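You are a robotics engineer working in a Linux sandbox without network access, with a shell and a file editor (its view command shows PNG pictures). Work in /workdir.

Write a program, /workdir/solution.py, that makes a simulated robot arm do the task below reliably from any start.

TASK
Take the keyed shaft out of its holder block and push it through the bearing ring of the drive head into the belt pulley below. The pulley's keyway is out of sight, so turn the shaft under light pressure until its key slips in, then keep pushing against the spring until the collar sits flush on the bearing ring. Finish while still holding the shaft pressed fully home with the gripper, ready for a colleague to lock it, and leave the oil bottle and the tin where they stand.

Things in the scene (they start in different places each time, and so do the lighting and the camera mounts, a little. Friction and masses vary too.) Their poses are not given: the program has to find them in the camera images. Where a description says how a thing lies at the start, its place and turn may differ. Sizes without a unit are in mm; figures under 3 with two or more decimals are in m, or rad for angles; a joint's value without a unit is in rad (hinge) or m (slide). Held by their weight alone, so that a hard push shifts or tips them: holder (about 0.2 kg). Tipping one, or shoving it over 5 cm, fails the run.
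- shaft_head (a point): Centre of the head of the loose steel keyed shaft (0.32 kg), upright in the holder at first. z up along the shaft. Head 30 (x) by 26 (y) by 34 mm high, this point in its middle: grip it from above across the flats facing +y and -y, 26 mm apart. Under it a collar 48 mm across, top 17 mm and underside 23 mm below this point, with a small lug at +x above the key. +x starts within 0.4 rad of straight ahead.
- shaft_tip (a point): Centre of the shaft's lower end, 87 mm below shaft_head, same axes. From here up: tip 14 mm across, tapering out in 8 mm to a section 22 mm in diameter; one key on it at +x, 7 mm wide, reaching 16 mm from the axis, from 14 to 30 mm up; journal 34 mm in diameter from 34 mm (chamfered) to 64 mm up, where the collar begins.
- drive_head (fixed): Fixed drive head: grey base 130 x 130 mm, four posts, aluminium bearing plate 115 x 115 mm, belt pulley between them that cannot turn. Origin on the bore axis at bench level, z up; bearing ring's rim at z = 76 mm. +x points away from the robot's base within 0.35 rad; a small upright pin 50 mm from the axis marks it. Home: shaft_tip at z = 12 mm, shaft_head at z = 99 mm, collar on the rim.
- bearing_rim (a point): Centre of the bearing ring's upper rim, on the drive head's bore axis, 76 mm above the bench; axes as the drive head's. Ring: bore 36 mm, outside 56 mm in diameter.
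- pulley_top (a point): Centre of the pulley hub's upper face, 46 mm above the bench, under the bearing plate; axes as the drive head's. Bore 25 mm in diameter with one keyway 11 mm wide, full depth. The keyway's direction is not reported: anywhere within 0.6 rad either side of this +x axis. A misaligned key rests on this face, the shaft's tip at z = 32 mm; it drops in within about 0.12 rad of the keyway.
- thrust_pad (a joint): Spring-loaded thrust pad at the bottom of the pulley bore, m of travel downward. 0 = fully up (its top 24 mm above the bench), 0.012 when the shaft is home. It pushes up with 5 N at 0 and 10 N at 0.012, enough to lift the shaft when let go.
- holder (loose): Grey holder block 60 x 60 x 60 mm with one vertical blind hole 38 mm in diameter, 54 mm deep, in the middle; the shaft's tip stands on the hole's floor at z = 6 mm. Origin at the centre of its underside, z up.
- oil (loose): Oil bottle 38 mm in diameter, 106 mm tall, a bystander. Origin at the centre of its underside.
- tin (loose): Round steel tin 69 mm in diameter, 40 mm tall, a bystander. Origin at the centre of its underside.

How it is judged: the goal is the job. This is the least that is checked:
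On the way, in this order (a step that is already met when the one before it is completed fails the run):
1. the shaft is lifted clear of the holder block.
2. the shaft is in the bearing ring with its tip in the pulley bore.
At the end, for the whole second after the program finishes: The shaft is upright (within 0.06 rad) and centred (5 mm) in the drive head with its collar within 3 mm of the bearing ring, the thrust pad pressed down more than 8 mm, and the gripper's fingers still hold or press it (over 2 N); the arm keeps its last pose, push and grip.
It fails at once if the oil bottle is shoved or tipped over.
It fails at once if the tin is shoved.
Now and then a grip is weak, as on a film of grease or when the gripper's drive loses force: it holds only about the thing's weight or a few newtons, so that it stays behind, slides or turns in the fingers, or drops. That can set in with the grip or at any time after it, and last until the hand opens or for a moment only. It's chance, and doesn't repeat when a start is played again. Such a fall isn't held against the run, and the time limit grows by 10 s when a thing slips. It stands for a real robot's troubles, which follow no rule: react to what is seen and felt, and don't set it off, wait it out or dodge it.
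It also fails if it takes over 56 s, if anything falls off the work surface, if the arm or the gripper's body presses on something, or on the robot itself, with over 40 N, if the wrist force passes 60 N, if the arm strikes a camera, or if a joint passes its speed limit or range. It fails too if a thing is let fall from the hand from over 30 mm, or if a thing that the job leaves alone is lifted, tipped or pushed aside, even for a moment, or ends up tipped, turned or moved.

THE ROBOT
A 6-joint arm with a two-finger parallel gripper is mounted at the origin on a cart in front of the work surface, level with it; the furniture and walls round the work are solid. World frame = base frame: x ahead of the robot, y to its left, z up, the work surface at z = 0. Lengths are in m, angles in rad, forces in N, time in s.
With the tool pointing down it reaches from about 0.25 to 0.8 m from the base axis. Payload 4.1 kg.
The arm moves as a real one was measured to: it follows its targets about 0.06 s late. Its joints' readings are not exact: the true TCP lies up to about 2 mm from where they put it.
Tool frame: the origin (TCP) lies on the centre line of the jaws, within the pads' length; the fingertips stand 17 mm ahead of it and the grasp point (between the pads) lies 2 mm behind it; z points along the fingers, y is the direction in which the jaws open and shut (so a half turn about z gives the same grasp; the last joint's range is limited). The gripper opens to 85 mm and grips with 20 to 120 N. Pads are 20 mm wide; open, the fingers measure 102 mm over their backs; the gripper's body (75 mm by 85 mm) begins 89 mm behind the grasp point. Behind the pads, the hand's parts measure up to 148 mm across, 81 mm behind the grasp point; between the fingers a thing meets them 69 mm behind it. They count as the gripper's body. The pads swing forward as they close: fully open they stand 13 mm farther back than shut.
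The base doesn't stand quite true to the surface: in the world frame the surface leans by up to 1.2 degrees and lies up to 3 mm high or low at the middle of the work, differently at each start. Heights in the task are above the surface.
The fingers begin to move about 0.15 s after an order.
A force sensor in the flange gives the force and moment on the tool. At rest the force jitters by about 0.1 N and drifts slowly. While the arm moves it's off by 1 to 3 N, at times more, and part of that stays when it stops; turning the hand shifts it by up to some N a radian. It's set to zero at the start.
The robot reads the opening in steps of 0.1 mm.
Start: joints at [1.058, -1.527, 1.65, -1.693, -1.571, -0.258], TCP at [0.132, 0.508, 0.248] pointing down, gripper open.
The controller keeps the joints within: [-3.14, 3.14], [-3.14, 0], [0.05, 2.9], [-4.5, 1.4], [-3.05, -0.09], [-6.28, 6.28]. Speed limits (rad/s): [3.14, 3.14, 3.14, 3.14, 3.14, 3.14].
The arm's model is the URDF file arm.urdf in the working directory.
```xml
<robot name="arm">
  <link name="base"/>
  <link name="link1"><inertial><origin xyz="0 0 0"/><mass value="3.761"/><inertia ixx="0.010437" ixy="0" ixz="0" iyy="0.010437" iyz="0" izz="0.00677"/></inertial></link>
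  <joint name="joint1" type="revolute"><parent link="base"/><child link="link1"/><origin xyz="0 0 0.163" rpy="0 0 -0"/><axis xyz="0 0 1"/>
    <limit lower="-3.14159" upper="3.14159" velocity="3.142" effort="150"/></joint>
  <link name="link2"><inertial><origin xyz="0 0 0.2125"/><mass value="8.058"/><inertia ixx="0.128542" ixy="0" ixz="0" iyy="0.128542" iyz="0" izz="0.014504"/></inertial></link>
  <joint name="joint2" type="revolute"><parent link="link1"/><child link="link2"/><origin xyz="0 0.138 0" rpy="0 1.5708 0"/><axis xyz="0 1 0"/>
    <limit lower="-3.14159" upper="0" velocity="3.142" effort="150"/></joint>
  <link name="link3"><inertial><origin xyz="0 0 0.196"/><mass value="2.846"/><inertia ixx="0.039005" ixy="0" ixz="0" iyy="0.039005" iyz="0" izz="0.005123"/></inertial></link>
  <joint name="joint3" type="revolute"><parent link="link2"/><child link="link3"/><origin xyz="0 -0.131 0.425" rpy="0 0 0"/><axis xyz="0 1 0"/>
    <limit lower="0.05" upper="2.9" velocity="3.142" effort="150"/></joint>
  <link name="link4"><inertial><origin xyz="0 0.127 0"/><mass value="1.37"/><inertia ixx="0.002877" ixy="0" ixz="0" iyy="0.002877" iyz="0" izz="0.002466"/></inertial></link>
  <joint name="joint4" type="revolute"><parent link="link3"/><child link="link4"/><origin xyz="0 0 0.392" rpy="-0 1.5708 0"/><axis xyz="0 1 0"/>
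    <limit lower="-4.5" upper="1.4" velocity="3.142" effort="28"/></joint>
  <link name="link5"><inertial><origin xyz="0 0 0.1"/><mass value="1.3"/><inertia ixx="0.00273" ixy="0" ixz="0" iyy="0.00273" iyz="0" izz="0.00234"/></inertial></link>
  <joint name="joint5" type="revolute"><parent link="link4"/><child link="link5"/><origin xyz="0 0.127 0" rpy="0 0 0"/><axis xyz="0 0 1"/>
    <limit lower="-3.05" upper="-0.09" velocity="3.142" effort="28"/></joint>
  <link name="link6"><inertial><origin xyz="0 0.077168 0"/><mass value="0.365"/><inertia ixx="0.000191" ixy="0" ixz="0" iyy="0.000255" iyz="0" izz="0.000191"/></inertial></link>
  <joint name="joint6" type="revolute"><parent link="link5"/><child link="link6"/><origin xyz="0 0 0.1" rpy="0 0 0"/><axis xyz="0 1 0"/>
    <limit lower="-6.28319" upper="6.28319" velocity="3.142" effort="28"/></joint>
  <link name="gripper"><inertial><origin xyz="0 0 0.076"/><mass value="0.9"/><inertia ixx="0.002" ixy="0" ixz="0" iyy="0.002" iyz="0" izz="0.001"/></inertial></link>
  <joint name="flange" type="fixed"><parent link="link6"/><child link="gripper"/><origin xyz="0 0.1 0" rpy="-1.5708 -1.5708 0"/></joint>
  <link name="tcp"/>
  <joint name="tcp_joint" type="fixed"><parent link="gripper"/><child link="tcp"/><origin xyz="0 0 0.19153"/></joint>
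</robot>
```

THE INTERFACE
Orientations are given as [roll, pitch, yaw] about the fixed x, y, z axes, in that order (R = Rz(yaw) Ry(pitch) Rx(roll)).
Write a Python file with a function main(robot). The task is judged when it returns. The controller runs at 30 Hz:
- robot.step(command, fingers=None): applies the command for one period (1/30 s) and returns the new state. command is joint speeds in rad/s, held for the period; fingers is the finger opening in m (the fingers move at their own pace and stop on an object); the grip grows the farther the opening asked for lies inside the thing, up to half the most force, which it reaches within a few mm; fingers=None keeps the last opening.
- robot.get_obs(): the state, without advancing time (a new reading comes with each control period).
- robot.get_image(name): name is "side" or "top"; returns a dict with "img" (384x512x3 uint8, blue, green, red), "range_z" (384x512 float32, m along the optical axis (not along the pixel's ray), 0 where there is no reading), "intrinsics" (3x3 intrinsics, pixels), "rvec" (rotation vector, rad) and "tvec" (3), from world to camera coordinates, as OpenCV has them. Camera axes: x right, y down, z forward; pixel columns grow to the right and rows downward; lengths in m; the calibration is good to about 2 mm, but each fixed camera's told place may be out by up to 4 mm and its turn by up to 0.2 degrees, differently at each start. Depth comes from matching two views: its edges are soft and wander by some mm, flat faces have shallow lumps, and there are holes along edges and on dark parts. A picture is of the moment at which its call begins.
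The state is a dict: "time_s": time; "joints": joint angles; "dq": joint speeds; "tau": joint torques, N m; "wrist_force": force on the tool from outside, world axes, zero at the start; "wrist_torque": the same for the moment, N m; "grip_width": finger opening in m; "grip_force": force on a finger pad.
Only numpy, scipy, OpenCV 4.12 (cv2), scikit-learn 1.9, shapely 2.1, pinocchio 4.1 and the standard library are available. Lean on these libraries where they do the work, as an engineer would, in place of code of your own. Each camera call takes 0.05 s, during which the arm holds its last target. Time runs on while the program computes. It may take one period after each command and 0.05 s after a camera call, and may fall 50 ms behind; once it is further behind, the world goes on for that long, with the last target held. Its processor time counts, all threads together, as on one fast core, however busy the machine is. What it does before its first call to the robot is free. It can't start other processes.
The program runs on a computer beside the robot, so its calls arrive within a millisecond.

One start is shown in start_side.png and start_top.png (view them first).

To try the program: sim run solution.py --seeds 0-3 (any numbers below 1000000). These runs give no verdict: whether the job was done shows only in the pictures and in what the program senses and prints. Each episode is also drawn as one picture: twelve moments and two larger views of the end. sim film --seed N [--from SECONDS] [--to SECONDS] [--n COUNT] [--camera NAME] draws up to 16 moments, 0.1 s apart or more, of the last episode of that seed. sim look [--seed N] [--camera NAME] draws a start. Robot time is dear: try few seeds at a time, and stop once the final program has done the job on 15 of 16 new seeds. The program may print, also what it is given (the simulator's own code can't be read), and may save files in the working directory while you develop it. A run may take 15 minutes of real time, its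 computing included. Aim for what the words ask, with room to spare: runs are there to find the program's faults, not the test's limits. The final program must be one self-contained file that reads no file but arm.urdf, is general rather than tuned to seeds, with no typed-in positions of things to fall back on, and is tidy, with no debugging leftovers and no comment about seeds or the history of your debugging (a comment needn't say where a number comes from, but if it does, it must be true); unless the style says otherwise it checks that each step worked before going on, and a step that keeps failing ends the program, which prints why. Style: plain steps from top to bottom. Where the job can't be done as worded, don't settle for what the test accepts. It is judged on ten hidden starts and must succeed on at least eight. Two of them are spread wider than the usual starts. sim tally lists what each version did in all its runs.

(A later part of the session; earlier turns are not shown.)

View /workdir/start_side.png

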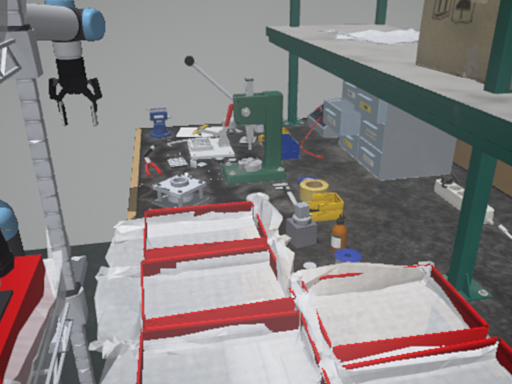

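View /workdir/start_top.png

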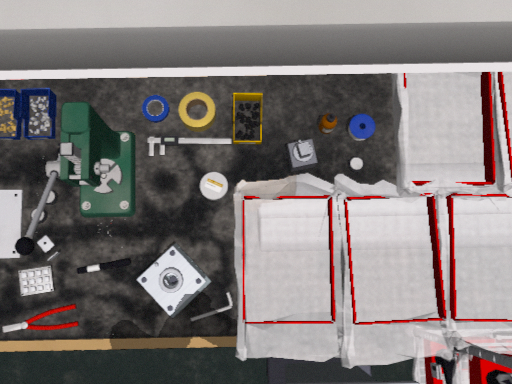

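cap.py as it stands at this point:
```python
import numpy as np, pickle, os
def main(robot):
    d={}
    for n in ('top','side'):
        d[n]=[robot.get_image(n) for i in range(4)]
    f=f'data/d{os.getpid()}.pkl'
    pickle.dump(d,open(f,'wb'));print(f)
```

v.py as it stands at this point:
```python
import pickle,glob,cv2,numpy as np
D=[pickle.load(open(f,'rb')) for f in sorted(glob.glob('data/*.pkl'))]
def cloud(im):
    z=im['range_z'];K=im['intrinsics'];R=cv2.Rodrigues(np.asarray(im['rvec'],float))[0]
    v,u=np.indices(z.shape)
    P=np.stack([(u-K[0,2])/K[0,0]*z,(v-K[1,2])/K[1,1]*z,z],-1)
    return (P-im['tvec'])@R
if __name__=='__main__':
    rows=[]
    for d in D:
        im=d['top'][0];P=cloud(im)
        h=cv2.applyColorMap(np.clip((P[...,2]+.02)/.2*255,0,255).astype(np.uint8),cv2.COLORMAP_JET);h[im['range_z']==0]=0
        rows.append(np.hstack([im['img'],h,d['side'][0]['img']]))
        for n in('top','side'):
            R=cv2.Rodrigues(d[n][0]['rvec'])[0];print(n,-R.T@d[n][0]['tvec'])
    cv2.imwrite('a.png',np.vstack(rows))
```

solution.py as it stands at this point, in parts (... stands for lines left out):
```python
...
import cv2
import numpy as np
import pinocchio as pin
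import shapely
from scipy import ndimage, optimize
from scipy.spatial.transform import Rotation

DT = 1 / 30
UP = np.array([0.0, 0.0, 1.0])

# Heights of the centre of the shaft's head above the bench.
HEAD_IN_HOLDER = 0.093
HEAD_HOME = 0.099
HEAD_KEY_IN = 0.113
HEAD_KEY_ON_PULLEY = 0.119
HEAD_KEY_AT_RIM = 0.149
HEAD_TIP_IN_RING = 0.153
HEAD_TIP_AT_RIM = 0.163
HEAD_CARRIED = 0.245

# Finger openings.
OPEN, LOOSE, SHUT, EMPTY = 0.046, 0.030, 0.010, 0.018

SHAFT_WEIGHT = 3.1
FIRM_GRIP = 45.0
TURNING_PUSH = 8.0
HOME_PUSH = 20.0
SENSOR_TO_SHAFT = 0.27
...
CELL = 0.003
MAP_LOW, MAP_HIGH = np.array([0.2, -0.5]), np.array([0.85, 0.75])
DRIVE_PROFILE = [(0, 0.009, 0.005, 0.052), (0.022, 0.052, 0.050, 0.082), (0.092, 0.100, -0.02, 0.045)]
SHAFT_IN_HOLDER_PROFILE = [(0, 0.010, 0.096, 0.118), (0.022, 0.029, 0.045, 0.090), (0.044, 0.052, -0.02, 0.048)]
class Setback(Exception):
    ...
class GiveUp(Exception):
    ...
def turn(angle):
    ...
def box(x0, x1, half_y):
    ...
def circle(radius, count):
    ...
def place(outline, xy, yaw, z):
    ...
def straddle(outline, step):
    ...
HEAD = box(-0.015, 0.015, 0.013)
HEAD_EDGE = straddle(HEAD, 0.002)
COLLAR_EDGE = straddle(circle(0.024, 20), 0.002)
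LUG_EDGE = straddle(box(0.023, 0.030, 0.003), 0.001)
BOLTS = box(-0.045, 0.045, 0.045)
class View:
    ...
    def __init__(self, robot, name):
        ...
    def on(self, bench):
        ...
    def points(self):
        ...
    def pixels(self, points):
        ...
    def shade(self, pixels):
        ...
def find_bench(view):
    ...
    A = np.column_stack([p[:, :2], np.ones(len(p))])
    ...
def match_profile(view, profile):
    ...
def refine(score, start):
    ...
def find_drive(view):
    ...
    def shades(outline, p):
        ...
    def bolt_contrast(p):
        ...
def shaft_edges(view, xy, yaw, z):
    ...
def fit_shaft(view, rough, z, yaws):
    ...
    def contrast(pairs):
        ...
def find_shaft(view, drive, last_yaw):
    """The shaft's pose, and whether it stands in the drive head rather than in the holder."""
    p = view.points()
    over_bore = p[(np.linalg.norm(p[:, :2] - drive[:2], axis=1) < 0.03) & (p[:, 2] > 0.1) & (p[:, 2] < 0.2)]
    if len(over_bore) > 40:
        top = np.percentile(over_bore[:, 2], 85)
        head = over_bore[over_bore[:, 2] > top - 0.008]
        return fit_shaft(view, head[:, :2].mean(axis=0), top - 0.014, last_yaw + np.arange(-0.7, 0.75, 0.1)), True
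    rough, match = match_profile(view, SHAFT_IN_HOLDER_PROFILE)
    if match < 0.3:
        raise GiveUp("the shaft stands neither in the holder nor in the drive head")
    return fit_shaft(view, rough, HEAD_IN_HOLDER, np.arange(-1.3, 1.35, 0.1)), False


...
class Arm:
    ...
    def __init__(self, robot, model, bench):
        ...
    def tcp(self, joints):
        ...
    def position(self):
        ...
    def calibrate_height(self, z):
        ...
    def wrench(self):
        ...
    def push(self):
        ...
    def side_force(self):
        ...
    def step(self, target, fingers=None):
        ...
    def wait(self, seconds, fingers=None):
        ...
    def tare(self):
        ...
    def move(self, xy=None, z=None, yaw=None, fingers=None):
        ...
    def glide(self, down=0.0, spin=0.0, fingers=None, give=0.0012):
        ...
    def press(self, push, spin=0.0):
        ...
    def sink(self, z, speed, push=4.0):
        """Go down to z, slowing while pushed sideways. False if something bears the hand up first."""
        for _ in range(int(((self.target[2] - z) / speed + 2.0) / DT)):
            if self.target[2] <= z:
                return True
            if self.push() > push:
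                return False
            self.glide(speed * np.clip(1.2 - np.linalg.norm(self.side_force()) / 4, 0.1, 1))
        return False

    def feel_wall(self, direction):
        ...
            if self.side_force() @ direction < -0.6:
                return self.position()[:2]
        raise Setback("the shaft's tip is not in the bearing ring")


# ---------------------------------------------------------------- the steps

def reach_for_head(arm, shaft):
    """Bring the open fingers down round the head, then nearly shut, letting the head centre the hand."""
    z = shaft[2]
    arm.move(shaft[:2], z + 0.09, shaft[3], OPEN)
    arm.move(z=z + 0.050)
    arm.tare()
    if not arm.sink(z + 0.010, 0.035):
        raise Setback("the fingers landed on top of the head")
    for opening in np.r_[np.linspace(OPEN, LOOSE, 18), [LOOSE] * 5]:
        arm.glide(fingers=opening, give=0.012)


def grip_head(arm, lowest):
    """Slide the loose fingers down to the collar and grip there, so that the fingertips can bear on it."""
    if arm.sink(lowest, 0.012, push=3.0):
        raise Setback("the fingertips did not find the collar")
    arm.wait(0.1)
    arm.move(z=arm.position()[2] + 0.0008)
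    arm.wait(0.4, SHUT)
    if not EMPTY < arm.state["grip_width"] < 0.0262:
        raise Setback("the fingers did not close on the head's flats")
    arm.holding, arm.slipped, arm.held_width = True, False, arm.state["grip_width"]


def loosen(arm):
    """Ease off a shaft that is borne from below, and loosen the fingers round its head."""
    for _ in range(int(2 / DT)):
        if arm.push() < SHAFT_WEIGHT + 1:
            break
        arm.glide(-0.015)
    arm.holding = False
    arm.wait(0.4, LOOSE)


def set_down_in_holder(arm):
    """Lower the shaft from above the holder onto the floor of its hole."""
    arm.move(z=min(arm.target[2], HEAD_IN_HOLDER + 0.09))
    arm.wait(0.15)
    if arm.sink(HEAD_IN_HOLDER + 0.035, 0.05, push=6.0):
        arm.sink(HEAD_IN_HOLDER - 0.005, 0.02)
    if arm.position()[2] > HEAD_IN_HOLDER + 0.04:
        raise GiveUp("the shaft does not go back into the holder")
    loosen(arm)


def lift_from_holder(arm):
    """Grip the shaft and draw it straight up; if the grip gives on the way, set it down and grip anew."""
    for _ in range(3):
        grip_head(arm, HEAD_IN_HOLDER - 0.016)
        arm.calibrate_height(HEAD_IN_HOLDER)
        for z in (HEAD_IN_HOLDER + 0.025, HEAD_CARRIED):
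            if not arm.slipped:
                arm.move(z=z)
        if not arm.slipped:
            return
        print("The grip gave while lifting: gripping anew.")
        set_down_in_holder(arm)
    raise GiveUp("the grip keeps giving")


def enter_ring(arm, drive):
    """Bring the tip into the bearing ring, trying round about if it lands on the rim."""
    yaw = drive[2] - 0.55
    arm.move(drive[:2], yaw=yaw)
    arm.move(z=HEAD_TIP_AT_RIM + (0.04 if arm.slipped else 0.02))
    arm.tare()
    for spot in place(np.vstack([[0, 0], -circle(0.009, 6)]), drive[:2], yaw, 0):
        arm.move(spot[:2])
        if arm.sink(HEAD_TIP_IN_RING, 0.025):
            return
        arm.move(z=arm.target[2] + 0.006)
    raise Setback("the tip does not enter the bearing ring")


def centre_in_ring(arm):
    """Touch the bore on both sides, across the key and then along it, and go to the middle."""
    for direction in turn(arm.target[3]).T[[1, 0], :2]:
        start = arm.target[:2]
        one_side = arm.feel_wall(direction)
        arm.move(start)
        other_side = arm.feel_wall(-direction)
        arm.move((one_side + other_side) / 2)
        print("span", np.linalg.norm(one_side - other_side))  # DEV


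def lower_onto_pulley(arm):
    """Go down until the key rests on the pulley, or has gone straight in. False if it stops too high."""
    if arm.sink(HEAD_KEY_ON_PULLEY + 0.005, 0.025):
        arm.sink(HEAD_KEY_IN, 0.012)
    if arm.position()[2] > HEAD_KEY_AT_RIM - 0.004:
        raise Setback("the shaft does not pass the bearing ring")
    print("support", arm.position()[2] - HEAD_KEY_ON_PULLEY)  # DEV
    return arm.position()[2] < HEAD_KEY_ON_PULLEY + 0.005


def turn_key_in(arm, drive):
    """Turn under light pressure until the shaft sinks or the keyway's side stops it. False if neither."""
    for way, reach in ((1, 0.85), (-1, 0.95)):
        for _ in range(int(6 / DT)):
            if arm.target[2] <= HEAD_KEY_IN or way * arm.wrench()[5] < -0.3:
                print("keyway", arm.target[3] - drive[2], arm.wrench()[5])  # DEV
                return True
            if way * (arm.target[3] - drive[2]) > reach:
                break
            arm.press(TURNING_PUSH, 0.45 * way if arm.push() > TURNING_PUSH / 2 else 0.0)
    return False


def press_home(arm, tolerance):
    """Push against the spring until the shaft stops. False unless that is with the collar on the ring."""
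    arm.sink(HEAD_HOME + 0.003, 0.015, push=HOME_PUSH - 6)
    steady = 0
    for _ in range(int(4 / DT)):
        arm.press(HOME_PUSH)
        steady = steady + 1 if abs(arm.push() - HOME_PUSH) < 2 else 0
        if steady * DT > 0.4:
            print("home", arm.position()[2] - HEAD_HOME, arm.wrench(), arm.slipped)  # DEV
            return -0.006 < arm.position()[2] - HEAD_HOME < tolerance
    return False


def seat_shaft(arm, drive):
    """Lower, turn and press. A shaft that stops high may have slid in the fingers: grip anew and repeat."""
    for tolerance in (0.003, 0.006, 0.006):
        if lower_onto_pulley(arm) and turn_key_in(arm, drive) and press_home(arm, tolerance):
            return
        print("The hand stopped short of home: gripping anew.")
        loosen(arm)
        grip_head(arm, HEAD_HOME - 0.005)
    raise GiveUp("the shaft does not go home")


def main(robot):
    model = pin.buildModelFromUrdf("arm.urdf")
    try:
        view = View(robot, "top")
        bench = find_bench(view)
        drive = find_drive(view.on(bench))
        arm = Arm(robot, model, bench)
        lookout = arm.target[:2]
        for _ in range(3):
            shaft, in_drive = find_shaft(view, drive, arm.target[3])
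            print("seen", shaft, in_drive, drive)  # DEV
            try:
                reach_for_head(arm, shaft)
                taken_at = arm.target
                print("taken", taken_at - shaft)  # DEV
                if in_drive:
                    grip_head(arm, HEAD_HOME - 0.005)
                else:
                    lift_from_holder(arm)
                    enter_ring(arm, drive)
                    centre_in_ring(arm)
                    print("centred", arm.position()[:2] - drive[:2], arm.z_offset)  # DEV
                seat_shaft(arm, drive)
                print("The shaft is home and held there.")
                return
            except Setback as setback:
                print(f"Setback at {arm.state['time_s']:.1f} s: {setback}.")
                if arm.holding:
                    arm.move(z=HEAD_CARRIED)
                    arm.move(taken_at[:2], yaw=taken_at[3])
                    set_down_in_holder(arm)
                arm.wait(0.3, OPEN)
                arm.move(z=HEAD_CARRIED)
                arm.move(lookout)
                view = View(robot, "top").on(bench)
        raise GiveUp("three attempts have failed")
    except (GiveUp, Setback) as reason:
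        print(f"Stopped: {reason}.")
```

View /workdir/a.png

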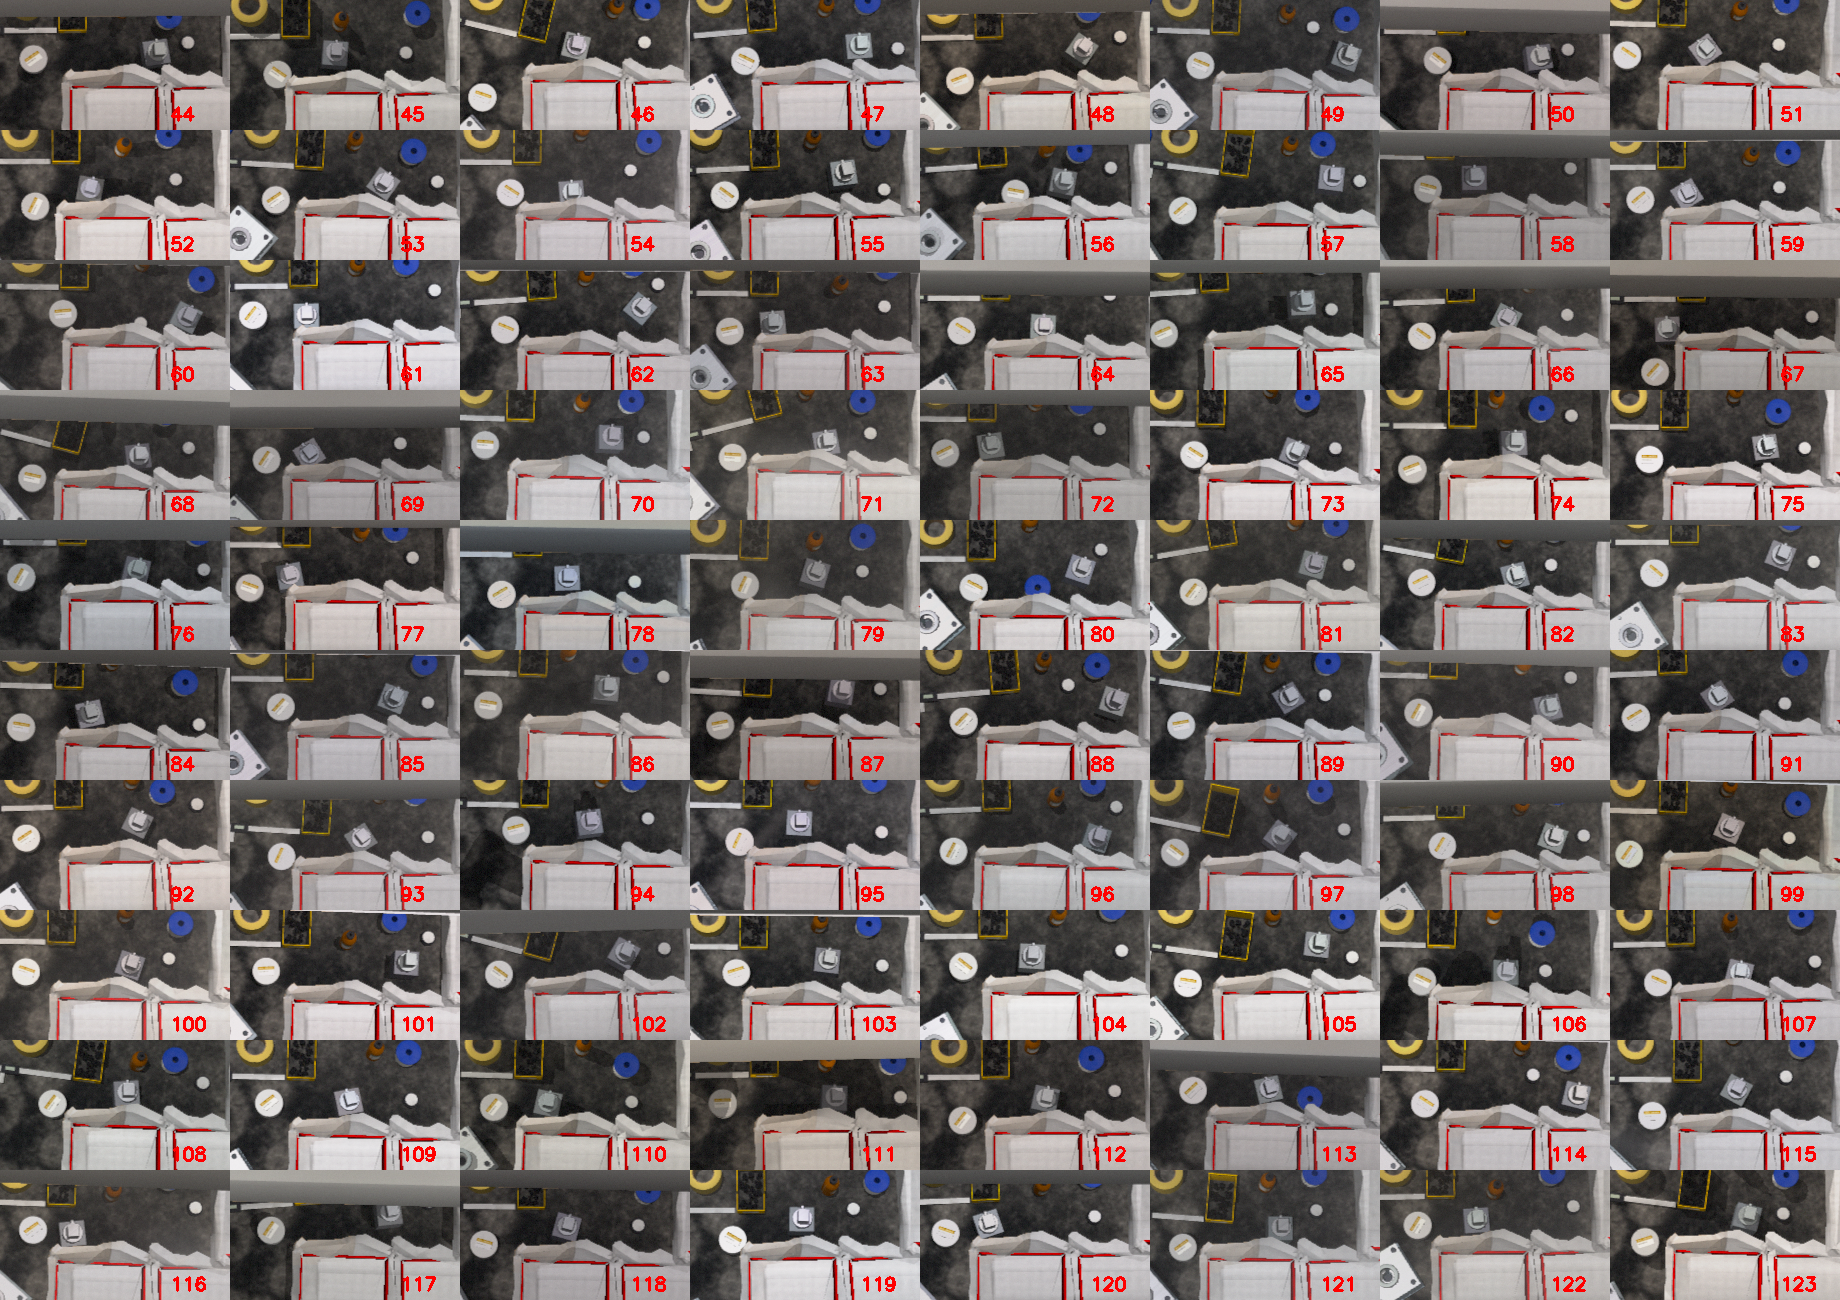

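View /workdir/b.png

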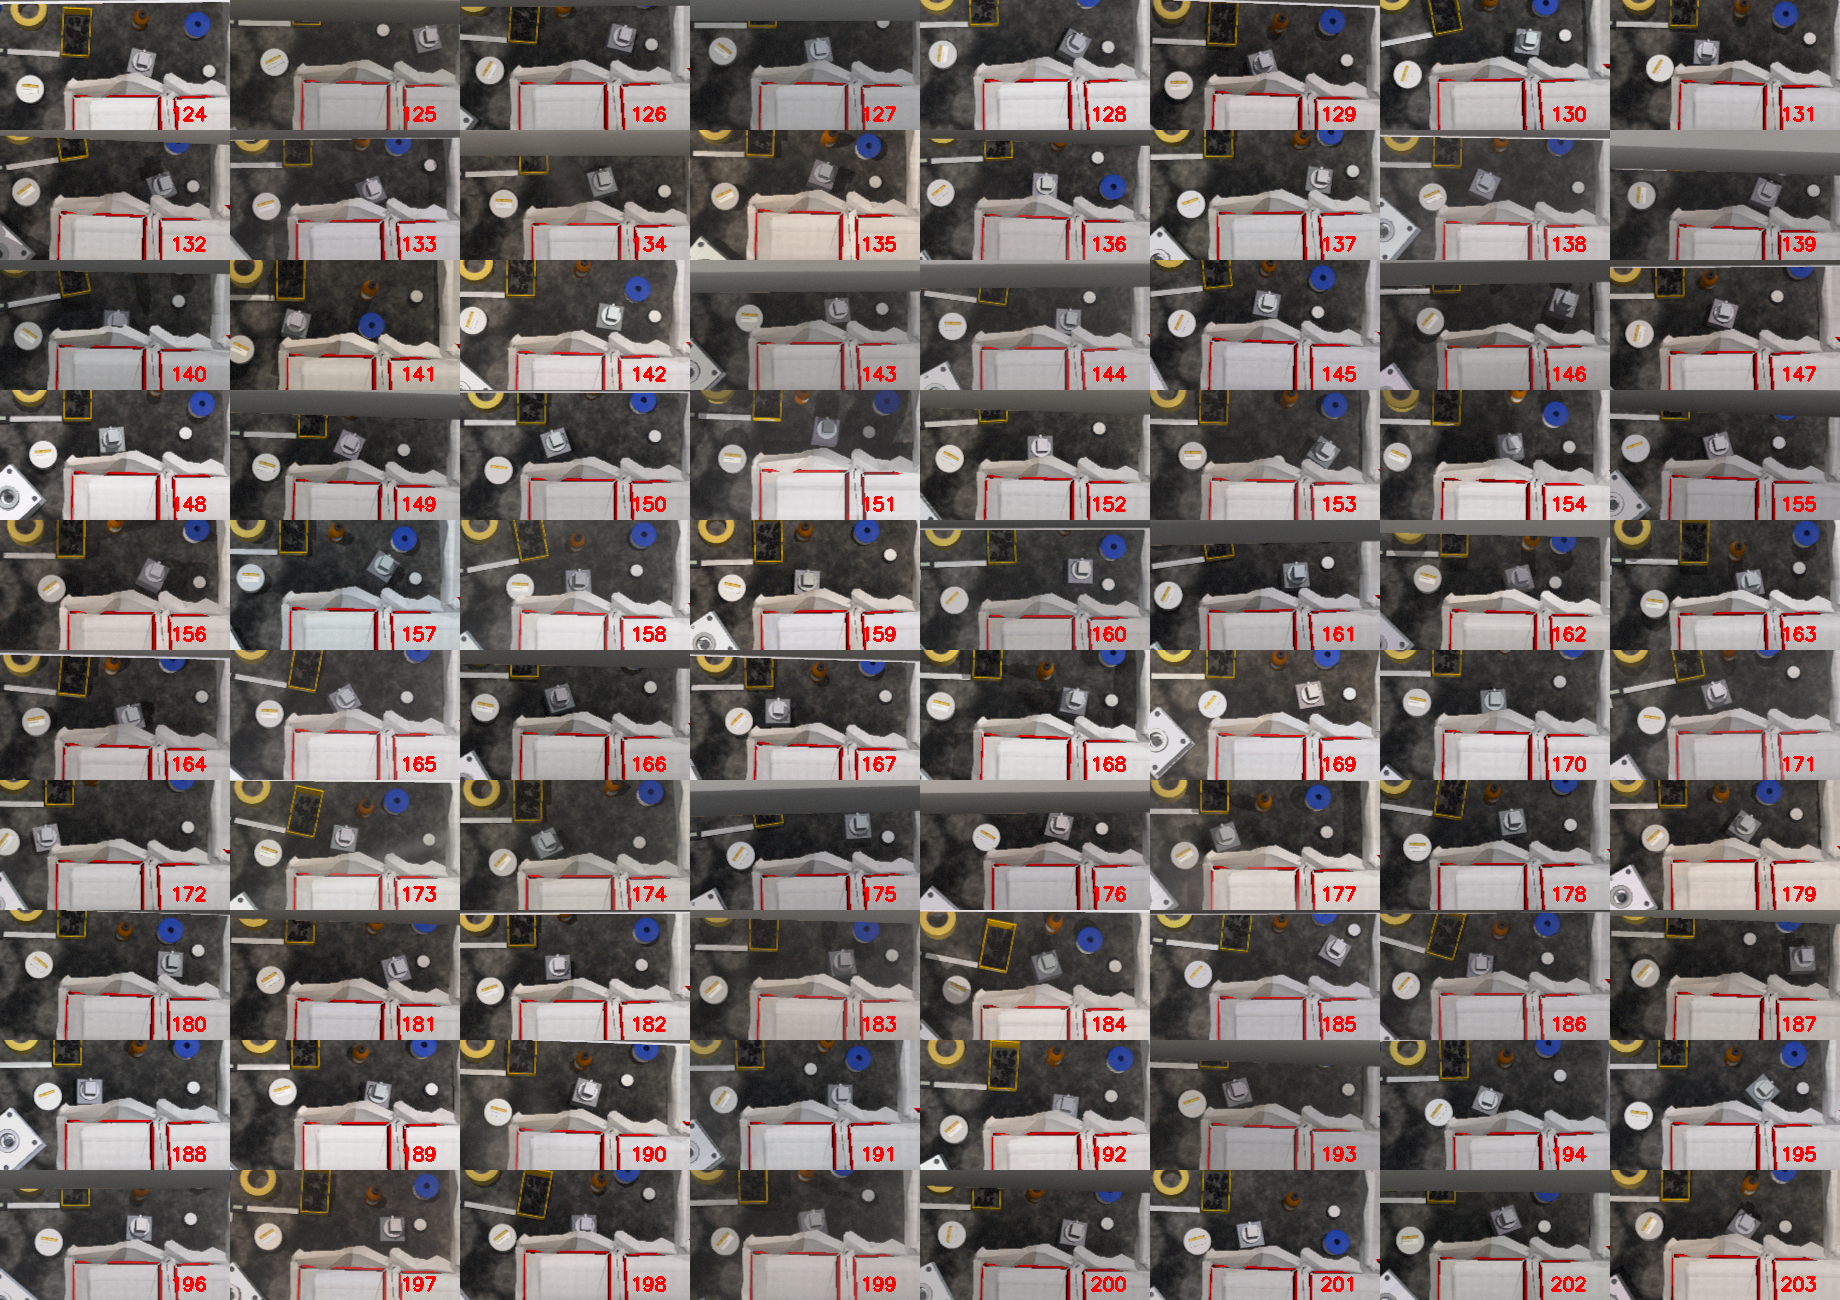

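```bash
cd /workdir; sed -i 's#data/d#data/e#' cap.py; sim run cap.py --seeds 87,111,117,140,151,176,192,199 | grep -v peaks | paste - - -
cat > t2.py <<'E'
from solution import *
import solution as S, glob,pickle,sys
np.set_printoptions(linewidth=250,precision=4,suppress=True)
class Fake:
    def __init__(s,d): s.d={k:list(v) for k,v in d.items() if k!='obs'}
    def get_image(s,n): return s.d[n].pop(0)
def second(view,profile):
    out=[];g=ndimage.gaussian_filter
    def spy(a,s): r=g(a,s);out.append(r);return r
    ndimage.gaussian_filter=spy;xy,m=match_profile(view,profile);ndimage.gaussian_filter=g
    sc=out[0].copy();c=np.unravel_index(sc.argmax(),sc.shape);sc[max(0,c[0]-10):c[0]+10,max(0,c[1]-10):c[1]+10]=0
    return xy,m,sc.max(),MAP_LOW+CELL*np.array(np.unravel_index(sc.argmax(),sc.shape))
T=[]
for f in sorted(glob.glob('data/*.pkl')):
    v=View(Fake(pickle.load(open(f,'rb'))),'top');v.on(find_bench(v));d=find_drive(v)
    r=second(v,SHAFT_IN_HOLDER_PROFILE)
    s=fit_shaft(v,r[0],.093,np.arange(-1.3,1.35,.1))
    print(f,d,r[0],np.array(r[1:3]),r[3],s[3].round(3),(s[:2]-r[0])*1000)
    if '/e' in f or 1:
      c0=np.rint(v.pixels(np.r_[s[:2],.085])).astype(int)-20
      a=cv2.resize(v.grey[c0[1]:c0[1]+40,c0[0]:c0[0]+40],None,fx=7,fy=7,interpolation=cv2.INTER_CUBIC)
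      a=cv2.cvtColor(cv2.normalize(a,None,0,255,cv2.NORM_MINMAX).astype(np.uint8),cv2.COLOR_GRAY2BGR)
      for p in shaft_edges(v,s[:2],s[3],.093).mean(0): cv2.circle(a,tuple(np.rint((p-c0+.5)*7-.5).astype(int).tolist()),1,(0,0,255),-1)
      T.append(a)
T+=[T[0]*0]*(-len(T)%6)
cv2.imwrite('a.png',np.vstack([np.hstack(T[i:i+6]) for i in range(0,len(T),6)]))
E
python t2.py
```

View /workdir/a.png

```text
seed 87: ran (1.7 s)	  printed:	    data/e4156.pkl
seed 111: ran (1.7 s)	  printed:	    data/e4153.pkl
seed 117: ran (1.7 s)	  printed:	    data/e4155.pkl
seed 140: ran (1.7 s)	  printed:	    data/e4154.pkl
seed 151: ran (1.7 s)	  printed:	    data/e4185.pkl
seed 176: ran (1.7 s)	  printed:	    data/e4188.pkl
seed 192: ran (1.7 s)	  printed:	    data/e4191.pkl
seed 199: ran (1.7 s)	  printed:	    data/e4194.pkl
8 run		
data/c0_921.pkl [0.5069 0.4306 0.7116] [ 0.7025 -0.0215] [0.9498 0.2064] [0.62  0.154] -0.26 [2.5134 3.2814]
data/c1_922.pkl [0.4858 0.4238 0.8754] [ 0.6935 -0.0095] [0.9237 0.2678] [0.62  0.157] 0.212 [-3.1715  2.0717]
data/c2_924.pkl [0.4013 0.4556 0.4505] [0.6965 0.1495] [0.7457 0.2328] [0.626 0.157] -0.505 [-0.4434  1.4188]
data/c3_923.pkl [0.4641 0.4071 0.4876] [0.6935 0.0505] [0.8794 0.1434] [0.626 0.157] -0.696 [-2.1274  2.5953]
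data/d1653.pkl [0.4598 0.4644 0.5761] [0.5405 0.3205] [0.8591 0.2132] [0.62 0.16] 0.514 [-1.3736 -0.9165]
data/d1654.pkl [0.4296 0.4596 0.6219] [ 0.6635 -0.0605] [0.6342 0.254 ] [0.62  0.157] 0.24 [-1.9312  0.7566]
data/d1655.pkl [0.4869 0.4386 0.8407] [0.6845 0.1255] [0.6839 0.1728] [0.617 0.166] -0.643 [-0.3345  2.3057]
data/d1656.pkl [0.4445 0.4422 0.7981] [0.6875 0.1315] [0.6067 0.2198] [0.629 0.157] -0.318 [-3.8934  2.5411]
data/d1685.pkl [0.509  0.4057 0.6877] [0.6755 0.2065] [0.6986 0.1935] [0.623 0.148] 0.083 [-3.7025  0.5816]
data/d1688.pkl [0.5241 0.4231 0.7416] [0.6935 0.0085] [0.8664 0.1669] [0.623 0.157] -0.007 [-0.5953  5.5269]
data/d1691.pkl [0.566  0.389  0.6621] [0.6785 0.1195] [0.61   0.1655] [0.623 0.16 ] 0.484 [-2.3614  1.5412]
data/d1699.pkl [0.4065 0.51   0.5606] [0.6665 0.1675] [0.4952 0.1936] [0.62  0.163] 0.082 [-1.0596  1.8422]
data/d1717.pkl [0.5436 0.3819 0.7409] [0.6635 0.1375] [0.5344 0.157 ] [0.617 0.148] 0.071 [-2.7802  2.4717]
data/d1725.pkl [0.4157 0.4702 0.8772] [0.6755 0.0895] [0.6823 0.2173] [0.62  0.157] -0.805 [-3.9295  3.0507]
data/e4153.pkl [0.3875 0.431  0.7466] [0.6785 0.0775] [0.6755 0.2458] [0.623 0.154] 0.04 [-1.4818  1.4271]
data/e4154.pkl [0.3958 0.402  0.547 ] [0.6515 0.1165] [0.4445 0.1894] [0.623 0.157] -0.096 [ 2.1373 -0.0475]
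data/e4155.pkl [0.4504 0.4906 0.6106] [0.6995 0.0415] [0.6753 0.2141] [0.617 0.157] 0.18 [5.1043 2.6853]
data/e4156.pkl [0.4166 0.4153 0.6695] [0.7055 0.0235] [0.8599 0.123 ] [0.623 0.151] -0.153 [-0.005   3.4596]
data/e4185.pkl [0.4326 0.4641 0.7668] [0.6935 0.0985] [0.845  0.2501] [0.617 0.163] -0.042 [-0.0766  1.2656]
data/e4188.pkl [0.4637 0.4015 0.8412] [0.6965 0.0895] [0.7778 0.2861] [0.626 0.154] -0.176 [-3.2044  1.5702]
data/e4191.pkl [0.473  0.4043 0.4915] [0.6605 0.0745] [0.5266 0.1713] [0.623 0.145] -0.233 [-1.949   1.6348]
data/e4194.pkl [0.4083 0.3948 0.5091] [0.6755 0.1075] [0.6299 0.145 ] [0.629 0.133] 0.108 [-2.921  -0.0052]
```

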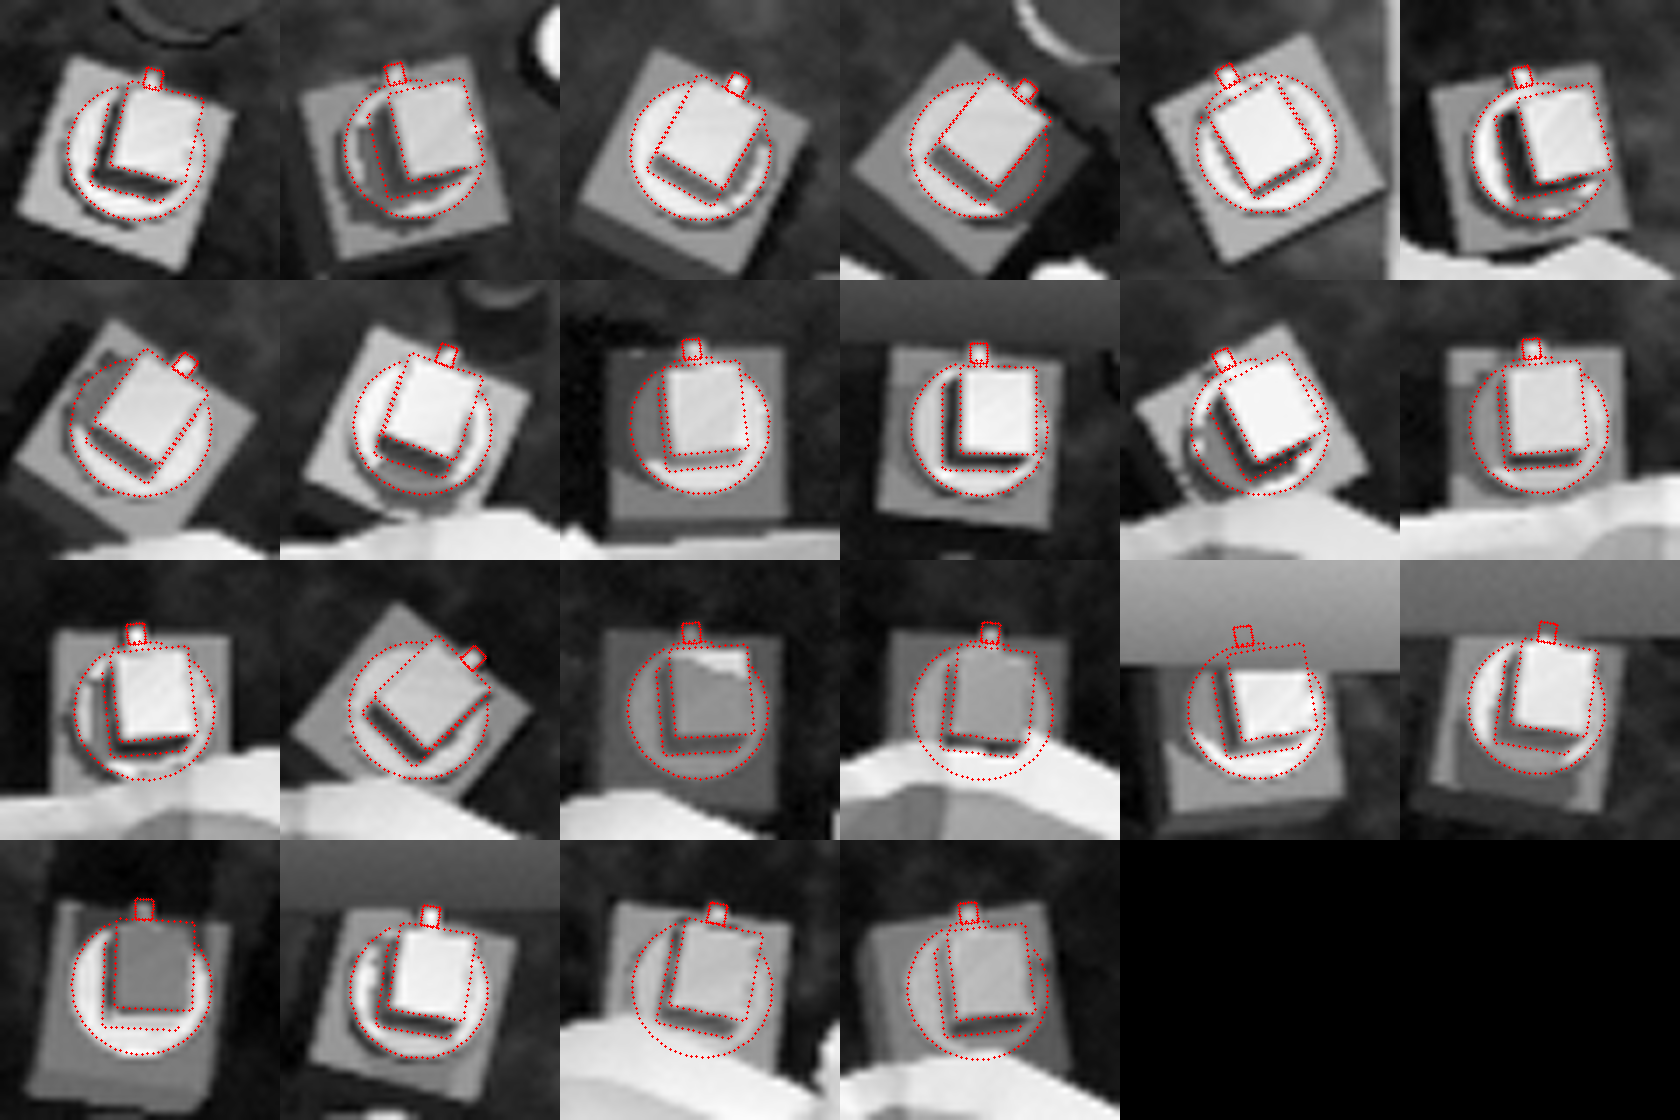

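```bash
cd /workdir; python - <<'E'
s=open('solution.py').read()
def rep(a,b):
    global s
    assert s.count(a)==1,a
    s=s.replace(a,b)
rep('if match < 0.3:','if match < 0.35:')
rep('''            if self.push() > push:
                return False
''','''            if self.push() > push:
                self.wait(0.1)
                if self.push() > push:
                    return False
''')
rep('OPEN, LOOSE, SHUT, EMPTY = 0.046, 0.030, 0.010, 0.018','''WIDE, OPEN, LOOSE, SHUT = 0.062, 0.046, 0.030, 0.010
EMPTY, ON_FLATS = 0.018, 0.0262  # the opening reads between these when the head is gripped''')
rep('HEAD_KEY_IN = 0.113\n','')
s=s[:s.index('def reach_for_head')]+'''def reach_for_head(arm, shaft):
    """Bring the open fingers down round the head."""
    z = shaft[2]
    arm.move(shaft[:2], z + 0.09, shaft[3], OPEN)
    for opening in (OPEN, WIDE):
        arm.move(z=z + 0.047, fingers=opening)
        arm.tare()
        if arm.sink(z + 0.008, 0.03):
            return
    raise Setback("the fingers land on top of the head")


def check_grip(arm):
    """Make sure that the shut fingers have the head by its flats, and watch the grip from here on."""
    if not EMPTY < arm.state["grip_width"] < ON_FLATS:
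        raise Setback("the fingers did not close on the head's flats")
    arm.holding, arm.slipped, arm.held_width = True, False, arm.state["grip_width"]


def grip_head(arm):
    """Close in until the head has centred the hand, slide down to the collar and grip just above it."""
    for opening in np.r_[np.arange(arm.state["grip_width"], LOOSE, -0.001), [LOOSE] * 6]:
        arm.glide(fingers=opening, give=0.012)
    if arm.sink(HEAD_IN_HOLDER - 0.02, 0.012, push=3.0):
        raise Setback("the fingertips did not find the collar")
    arm.move(z=arm.position()[2] + 0.0008)
    arm.wait(0.4, SHUT)
    check_grip(arm)


def ease_off(arm):
    """Rise until what is under the shaft bears no more than its weight."""
    for _ in range(int(1.1 / DT)):
        if arm.push() < SHAFT_WEIGHT + 1:
            return
        arm.glide(-0.015)


def set_down_in_holder(arm):
    """Lower the shaft from above the holder onto the floor of its hole and let go."""
    arm.move(z=min(arm.target[2], HEAD_IN_HOLDER + 0.09))
    arm.wait(0.15)
    if arm.sink(HEAD_IN_HOLDER + 0.035, 0.035, push=6.0):
        arm.sink(HEAD_IN_HOLDER - 0.005, 0.02)
    if arm.position()[2] > HEAD_IN_HOLDER + 0.04:
        raise GiveUp("the shaft does not go back into the holder")
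    ease_off(arm)
    arm.holding = False
    arm.wait(0.5, OPEN)


def lift_from_holder(arm):
    """Grip the shaft and draw it straight up; if the grip gives on the way, set it down and grip anew."""
    for _ in range(3):
        grip_head(arm)
        arm.calibrate_height(HEAD_IN_HOLDER)
        for z in (HEAD_IN_HOLDER + 0.02, HEAD_CARRIED):
            if not arm.slipped:
                arm.move(z=z)
        if not arm.slipped:
            return
        print("The grip gave while lifting: gripping anew.")
        set_down_in_holder(arm)
    raise GiveUp("the grip keeps giving")


def enter_ring(arm, drive):
    """Carry the shaft over and bring its tip into the bearing ring, trying round about if it lands on the rim."""
    yaw = drive[2] - 0.55
    arm.move(drive[:2], yaw=yaw)
    arm.move(z=HEAD_TIP_AT_RIM + 0.04)
    if not arm.slipped:
        arm.move(z=HEAD_TIP_AT_RIM + 0.018)
    arm.tare()
    for spot in place(np.vstack([[0, 0], -circle(0.009, 6)]), drive[:2], yaw, 0):
        arm.move(spot[:2])
        if arm.sink(HEAD_TIP_IN_RING, 0.025):
            return
        arm.move(z=arm.position()[2] + 0.005)
    raise Setback("the tip does not enter the bearing ring")


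def centre_in_ring(arm):
    """Touch the bore on both sides, across the key and then along it, and go to the middle."""
    for direction in turn(arm.target[3]).T[[1, 0], :2]:
        start = arm.target[:2]
        one_side = arm.feel_wall(direction)
        arm.move(start)
        other_side = arm.feel_wall(-direction)
        arm.move((one_side + other_side) / 2)
        print("span", np.linalg.norm(one_side - other_side))  # DEV


def lower_onto_pulley(arm):
    """Go down until the key rests on the pulley or, if it happens to meet the keyway, the tip on the pad."""
    if arm.sink(HEAD_KEY_ON_PULLEY + 0.005, 0.025):
        arm.sink(HEAD_KEY_ON_PULLEY - 0.006, 0.012)
    print("support", arm.position()[2] - HEAD_KEY_ON_PULLEY)  # DEV
    if arm.position()[2] > HEAD_KEY_AT_RIM - 0.004:
        raise Setback("the shaft does not pass the bearing ring")


def turn_key_in(arm, drive):
    """Turn under light pressure until the shaft sinks or the keyway's side stops it. False if neither."""
    keyed = max(arm.position()[2], HEAD_KEY_ON_PULLEY) - 0.005
    for way, reach in ((1, 0.85), (-1, 0.95)):
        for _ in range(int(6 / DT)):
            if arm.position()[2] < keyed or way * arm.wrench()[5] < -0.3:
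                print("keyway", arm.target[3] - drive[2], arm.wrench()[5])  # DEV
                return True
            if way * (arm.target[3] - drive[2]) > reach:
                break
            arm.press(TURNING_PUSH, 0.45 * way if arm.push() > TURNING_PUSH / 2 else 0.0)
    return False


def press_to_stop(arm):
    """Push down, harder than the spring can bear, until the hand has come to rest."""
    arm.sink(HEAD_HOME + 0.003, 0.015, push=HOME_PUSH - 6)
    steady = 0
    for _ in range(int(4 / DT)):
        arm.press(HOME_PUSH)
        steady = steady + 1 if abs(arm.push() - HOME_PUSH) < 2 else 0
        if steady * DT > 0.3:
            print("stop", arm.position()[2] - HEAD_HOME, arm.wrench(), arm.slipped)  # DEV
            return
    raise GiveUp("the hand does not come to rest on the shaft")


def bed_collar(arm):
    """Press the collar flat with the tips of the loosened fingers, and grip again.

    That takes out any tilt or slide of the shaft in the hand, so the hand's height is then the shaft's.
    """
    if arm.position()[2] > HEAD_HOME + 0.004:
        ease_off(arm)
    arm.holding = False
    arm.wait(0.3, LOOSE)
    press_to_stop(arm)
    arm.wait(0.3, SHUT)
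    check_grip(arm)
    press_to_stop(arm)


def seat_shaft(arm, drive):
    """Take the shaft from the bearing ring to home, and keep it pressed there."""
    for _ in range(3):
        lower_onto_pulley(arm)
        if turn_key_in(arm, drive):
            press_to_stop(arm)
        bed_collar(arm)
        if arm.position()[2] < HEAD_HOME + 0.004:
            return
        print("The shaft stopped short of home: turning it again.")
    raise GiveUp("the shaft does not go home")


def let_go_and_stand_back(arm, holder_pose, lookout):
    """Put back a shaft that is still in the hand, and clear the top camera's view."""
    if arm.holding:
        arm.move(z=HEAD_CARRIED)
        arm.move(holder_pose[:2], yaw=holder_pose[3])
        set_down_in_holder(arm)
    arm.wait(0.3, OPEN)
    arm.move(z=HEAD_CARRIED)
    arm.move(lookout)


def main(robot):
    model = pin.buildModelFromUrdf("arm.urdf")
    try:
        view = View(robot, "top")
        bench = find_bench(view)
        drive = find_drive(view.on(bench))
        arm = Arm(robot, model, bench)
        lookout, holder_pose = arm.target[:2], None
        for _ in range(3):
            shaft, in_drive = find_shaft(view, drive, arm.target[3])
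            print("seen", shaft, in_drive, drive)  # DEV
            try:
                reach_for_head(arm, shaft)
                if in_drive:
                    grip_head(arm)
                else:
                    holder_pose = shaft
                    lift_from_holder(arm)
                    holder_pose = arm.target
                    print("taken", arm.target - shaft)  # DEV
                    enter_ring(arm, drive)
                    centre_in_ring(arm)
                    print("centred", arm.position()[:2] - drive[:2], arm.z_offset)  # DEV
                seat_shaft(arm, drive)
                print("The shaft is home and held there.")
                return
            except Setback as setback:
                print(f"Setback at {arm.state['time_s']:.1f} s: {setback}.")
                let_go_and_stand_back(arm, holder_pose, lookout)
                view = View(robot, "top").on(bench)
        raise GiveUp("three attempts have failed")
    except (GiveUp, Setback) as reason:
        print(f"Stopped: {reason}.")
'''
s=s.replace("                    holder_pose = shaft\n","")
open('solution.py','w').write(s)
E
cat > mk.sh <<'X'
cat solution.py devtail.py > dev.py
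cat >> dev.py <<E
_st={'last':None,'n':0,'done':False}
def FAULT(a,L,f):
    if f is not None: _st['last']=f
    tag=L[-1][0];z=a.target[2]
    if not _st['done'] and (_st['n'] or ($1)):
        _st['n']+=1
        if _st['n']==1: print('FAULT at',round(L[-1][1],2))
        if _st['n']>$2 or (f is not None and f>.028): _st['done']=True;return _st['last']
        return $3
    return f
E
X
sh mk.sh "tag=='lift_from_holder' and a.holding" 999 0.0261; sim run dev.py --seeds 140 | grep -v drawn
sh mk.sh "tag=='enter_ring' and z<.175" 999 0.027; sim run dev.py --seeds 117 | grep -v drawn
sh mk.sh "tag=='enter_ring' and a.target[1]>.25" 2 0.0265; sim run dev.py --seeds 192 | grep -v drawn
```

```text
seed 140: ran (26.58 s, 0.25 s of it while the program computed)
  peaks (forces smoothed over 0.04 s; joint_speed as a share of its limit): {'wrist_N': 28.83, 'joint_speed': 0.4}
  printed:
    seen [ 0.6537  0.1165  0.093  -0.0976] False [0.3958 0.402  0.5468]
    FAULT at 7.12
    The grip gave while lifting: gripping anew.
    taken [-0.0013  0.0007  0.152   0.0036]
    span 0.014116068586691252
    span 0.0146034668351313
    centred [0.0004 0.0002] -0.006055366599224066
    support -2.4021071607829847e-05
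    keyway -0.426354786210514 0.0031466048523731693
    stop 0.0002794567167539036 [ 0.3397 -0.2232 19.64   -0.0223  0.0456  0.0058] False
    stop -0.0009301733325397937 [-0.3546  0.7815 19.959  -0.0543  0.0752 -0.0056] False
    stop -0.00020467804329403483 [-0.118   0.6891 19.9584  0.0478 -0.0751  0.0161] False
    The shaft is home and held there.
    log 4255 reach_for_head@0.5 lift_from_holder@4.3 enter_ring@12.3 centre_in_ring@15.8 seat_shaft@19.1
    grip [(6.92, 24.5, 35), (6.95, 23.5, 61), (7.28, 24.9, 28), (7.32, 26.0, 1), (7.38, 26.2, 0), (11.12, 24.5, 35), (11.15, 23.5, 61), (23.65, 24.9, 30), (24.62, 24.5, 50), (24.65, 23.6, 71)]
1 run
seed 117: ran (37.21 s, 0.34 s of it while the program computed)
  peaks (forces smoothed over 0.04 s; joint_speed as a share of its limit): {'wrist_N': 27.33, 'joint_speed': 0.4}
  printed:
    seen [0.7047 0.0442 0.093  0.1752] False [0.4504 0.4906 0.6106]
    taken [ 0.0006 -0.0001  0.152  -0.0002]
    FAULT at 10.71
    Setback at 13.3 s: the shaft's tip is not in the bearing ring.
    seen [ 0.4464  0.4922  0.1181 -0.0505] True [0.4504 0.4906 0.6106]
    support -0.001651145922552541
    keyway -0.2755478567092163 0.023373419256171323
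    stop 0.0014754305252461242 [ 4.0087 -0.8972 19.1289 -0.0074  0.0013  0.008 ] False
    stop -0.0021221688335620603 [ 1.4176 -0.537  19.1894 -0.0592  0.0686 -0.0083] False
    stop -0.0016125675694294572 [ 1.7069 -0.476  20.4047 -0.0127 -0.0305 -0.0028] True
    The shaft is home and held there.
    log 4273 reach_for_head@0.5 lift_from_holder@4.6 enter_ring@7.9 centre_in_ring@11.6 let_go_and_stand_back@13.3 reach_for_head@23.5 grip_head@26.6 seat_shaft@29.0
    grip [(6.67, 24.5, 35), (6.71, 23.5, 61), (10.88, 24.9, 29), (10.91, 26.7, 0), (28.77, 24.5, 33), (28.81, 23.3, 61), (34.27, 24.7, 30), (35.34, 24.5, 51), (35.38, 23.6, 74), (35.58, 24.7, 40), (35.64, 24.9, 36)]
1 run
seed 192: ran (25.83 s, 0.3 s of it while the program computed)
  peaks (forces smoothed over 0.04 s; joint_speed as a share of its limit): {'wrist_N': 27.91, 'joint_speed': 0.42}
  printed:
    seen [ 0.6586  0.0761  0.093  -0.2333] False [0.473  0.4043 0.4913]
    taken [ 0.0007 -0.0001  0.152  -0.0122]
    FAULT at 8.67
    span 0.01407122639156208
    span 0.009380278028074698
    centred [-0.0014  0.0023] -0.0044439460894457605
    support 0.008106554563404311
    keyway 0.0742925126817347 -0.0029197240843906024
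    stop 0.008265473539256107 [ 0.1469 -0.099  20.0263 -0.0466  0.0842  0.0083] True
    stop -0.0016522360881892906 [-0.7393 -0.2279 19.824  -0.0041  0.04    0.0116] True
    stop -0.0009347765525568735 [-0.7295 -0.8611 20.3092  0.0124 -0.0457 -0.0073] False
    The shaft is home and held there.
    log 4298 reach_for_head@0.5 lift_from_holder@4.5 enter_ring@8.1 centre_in_ring@12.2 seat_shaft@15.1
    grip [(6.9, 24.5, 35), (6.93, 23.5, 61), (8.83, 24.9, 29), (8.87, 26.3, 0), (8.9, 25.2, 11), (8.93, 22.6, 62), (21.27, 24.2, 37), (23.87, 24.5, 41), (23.9, 23.6, 70)]
1 run
```

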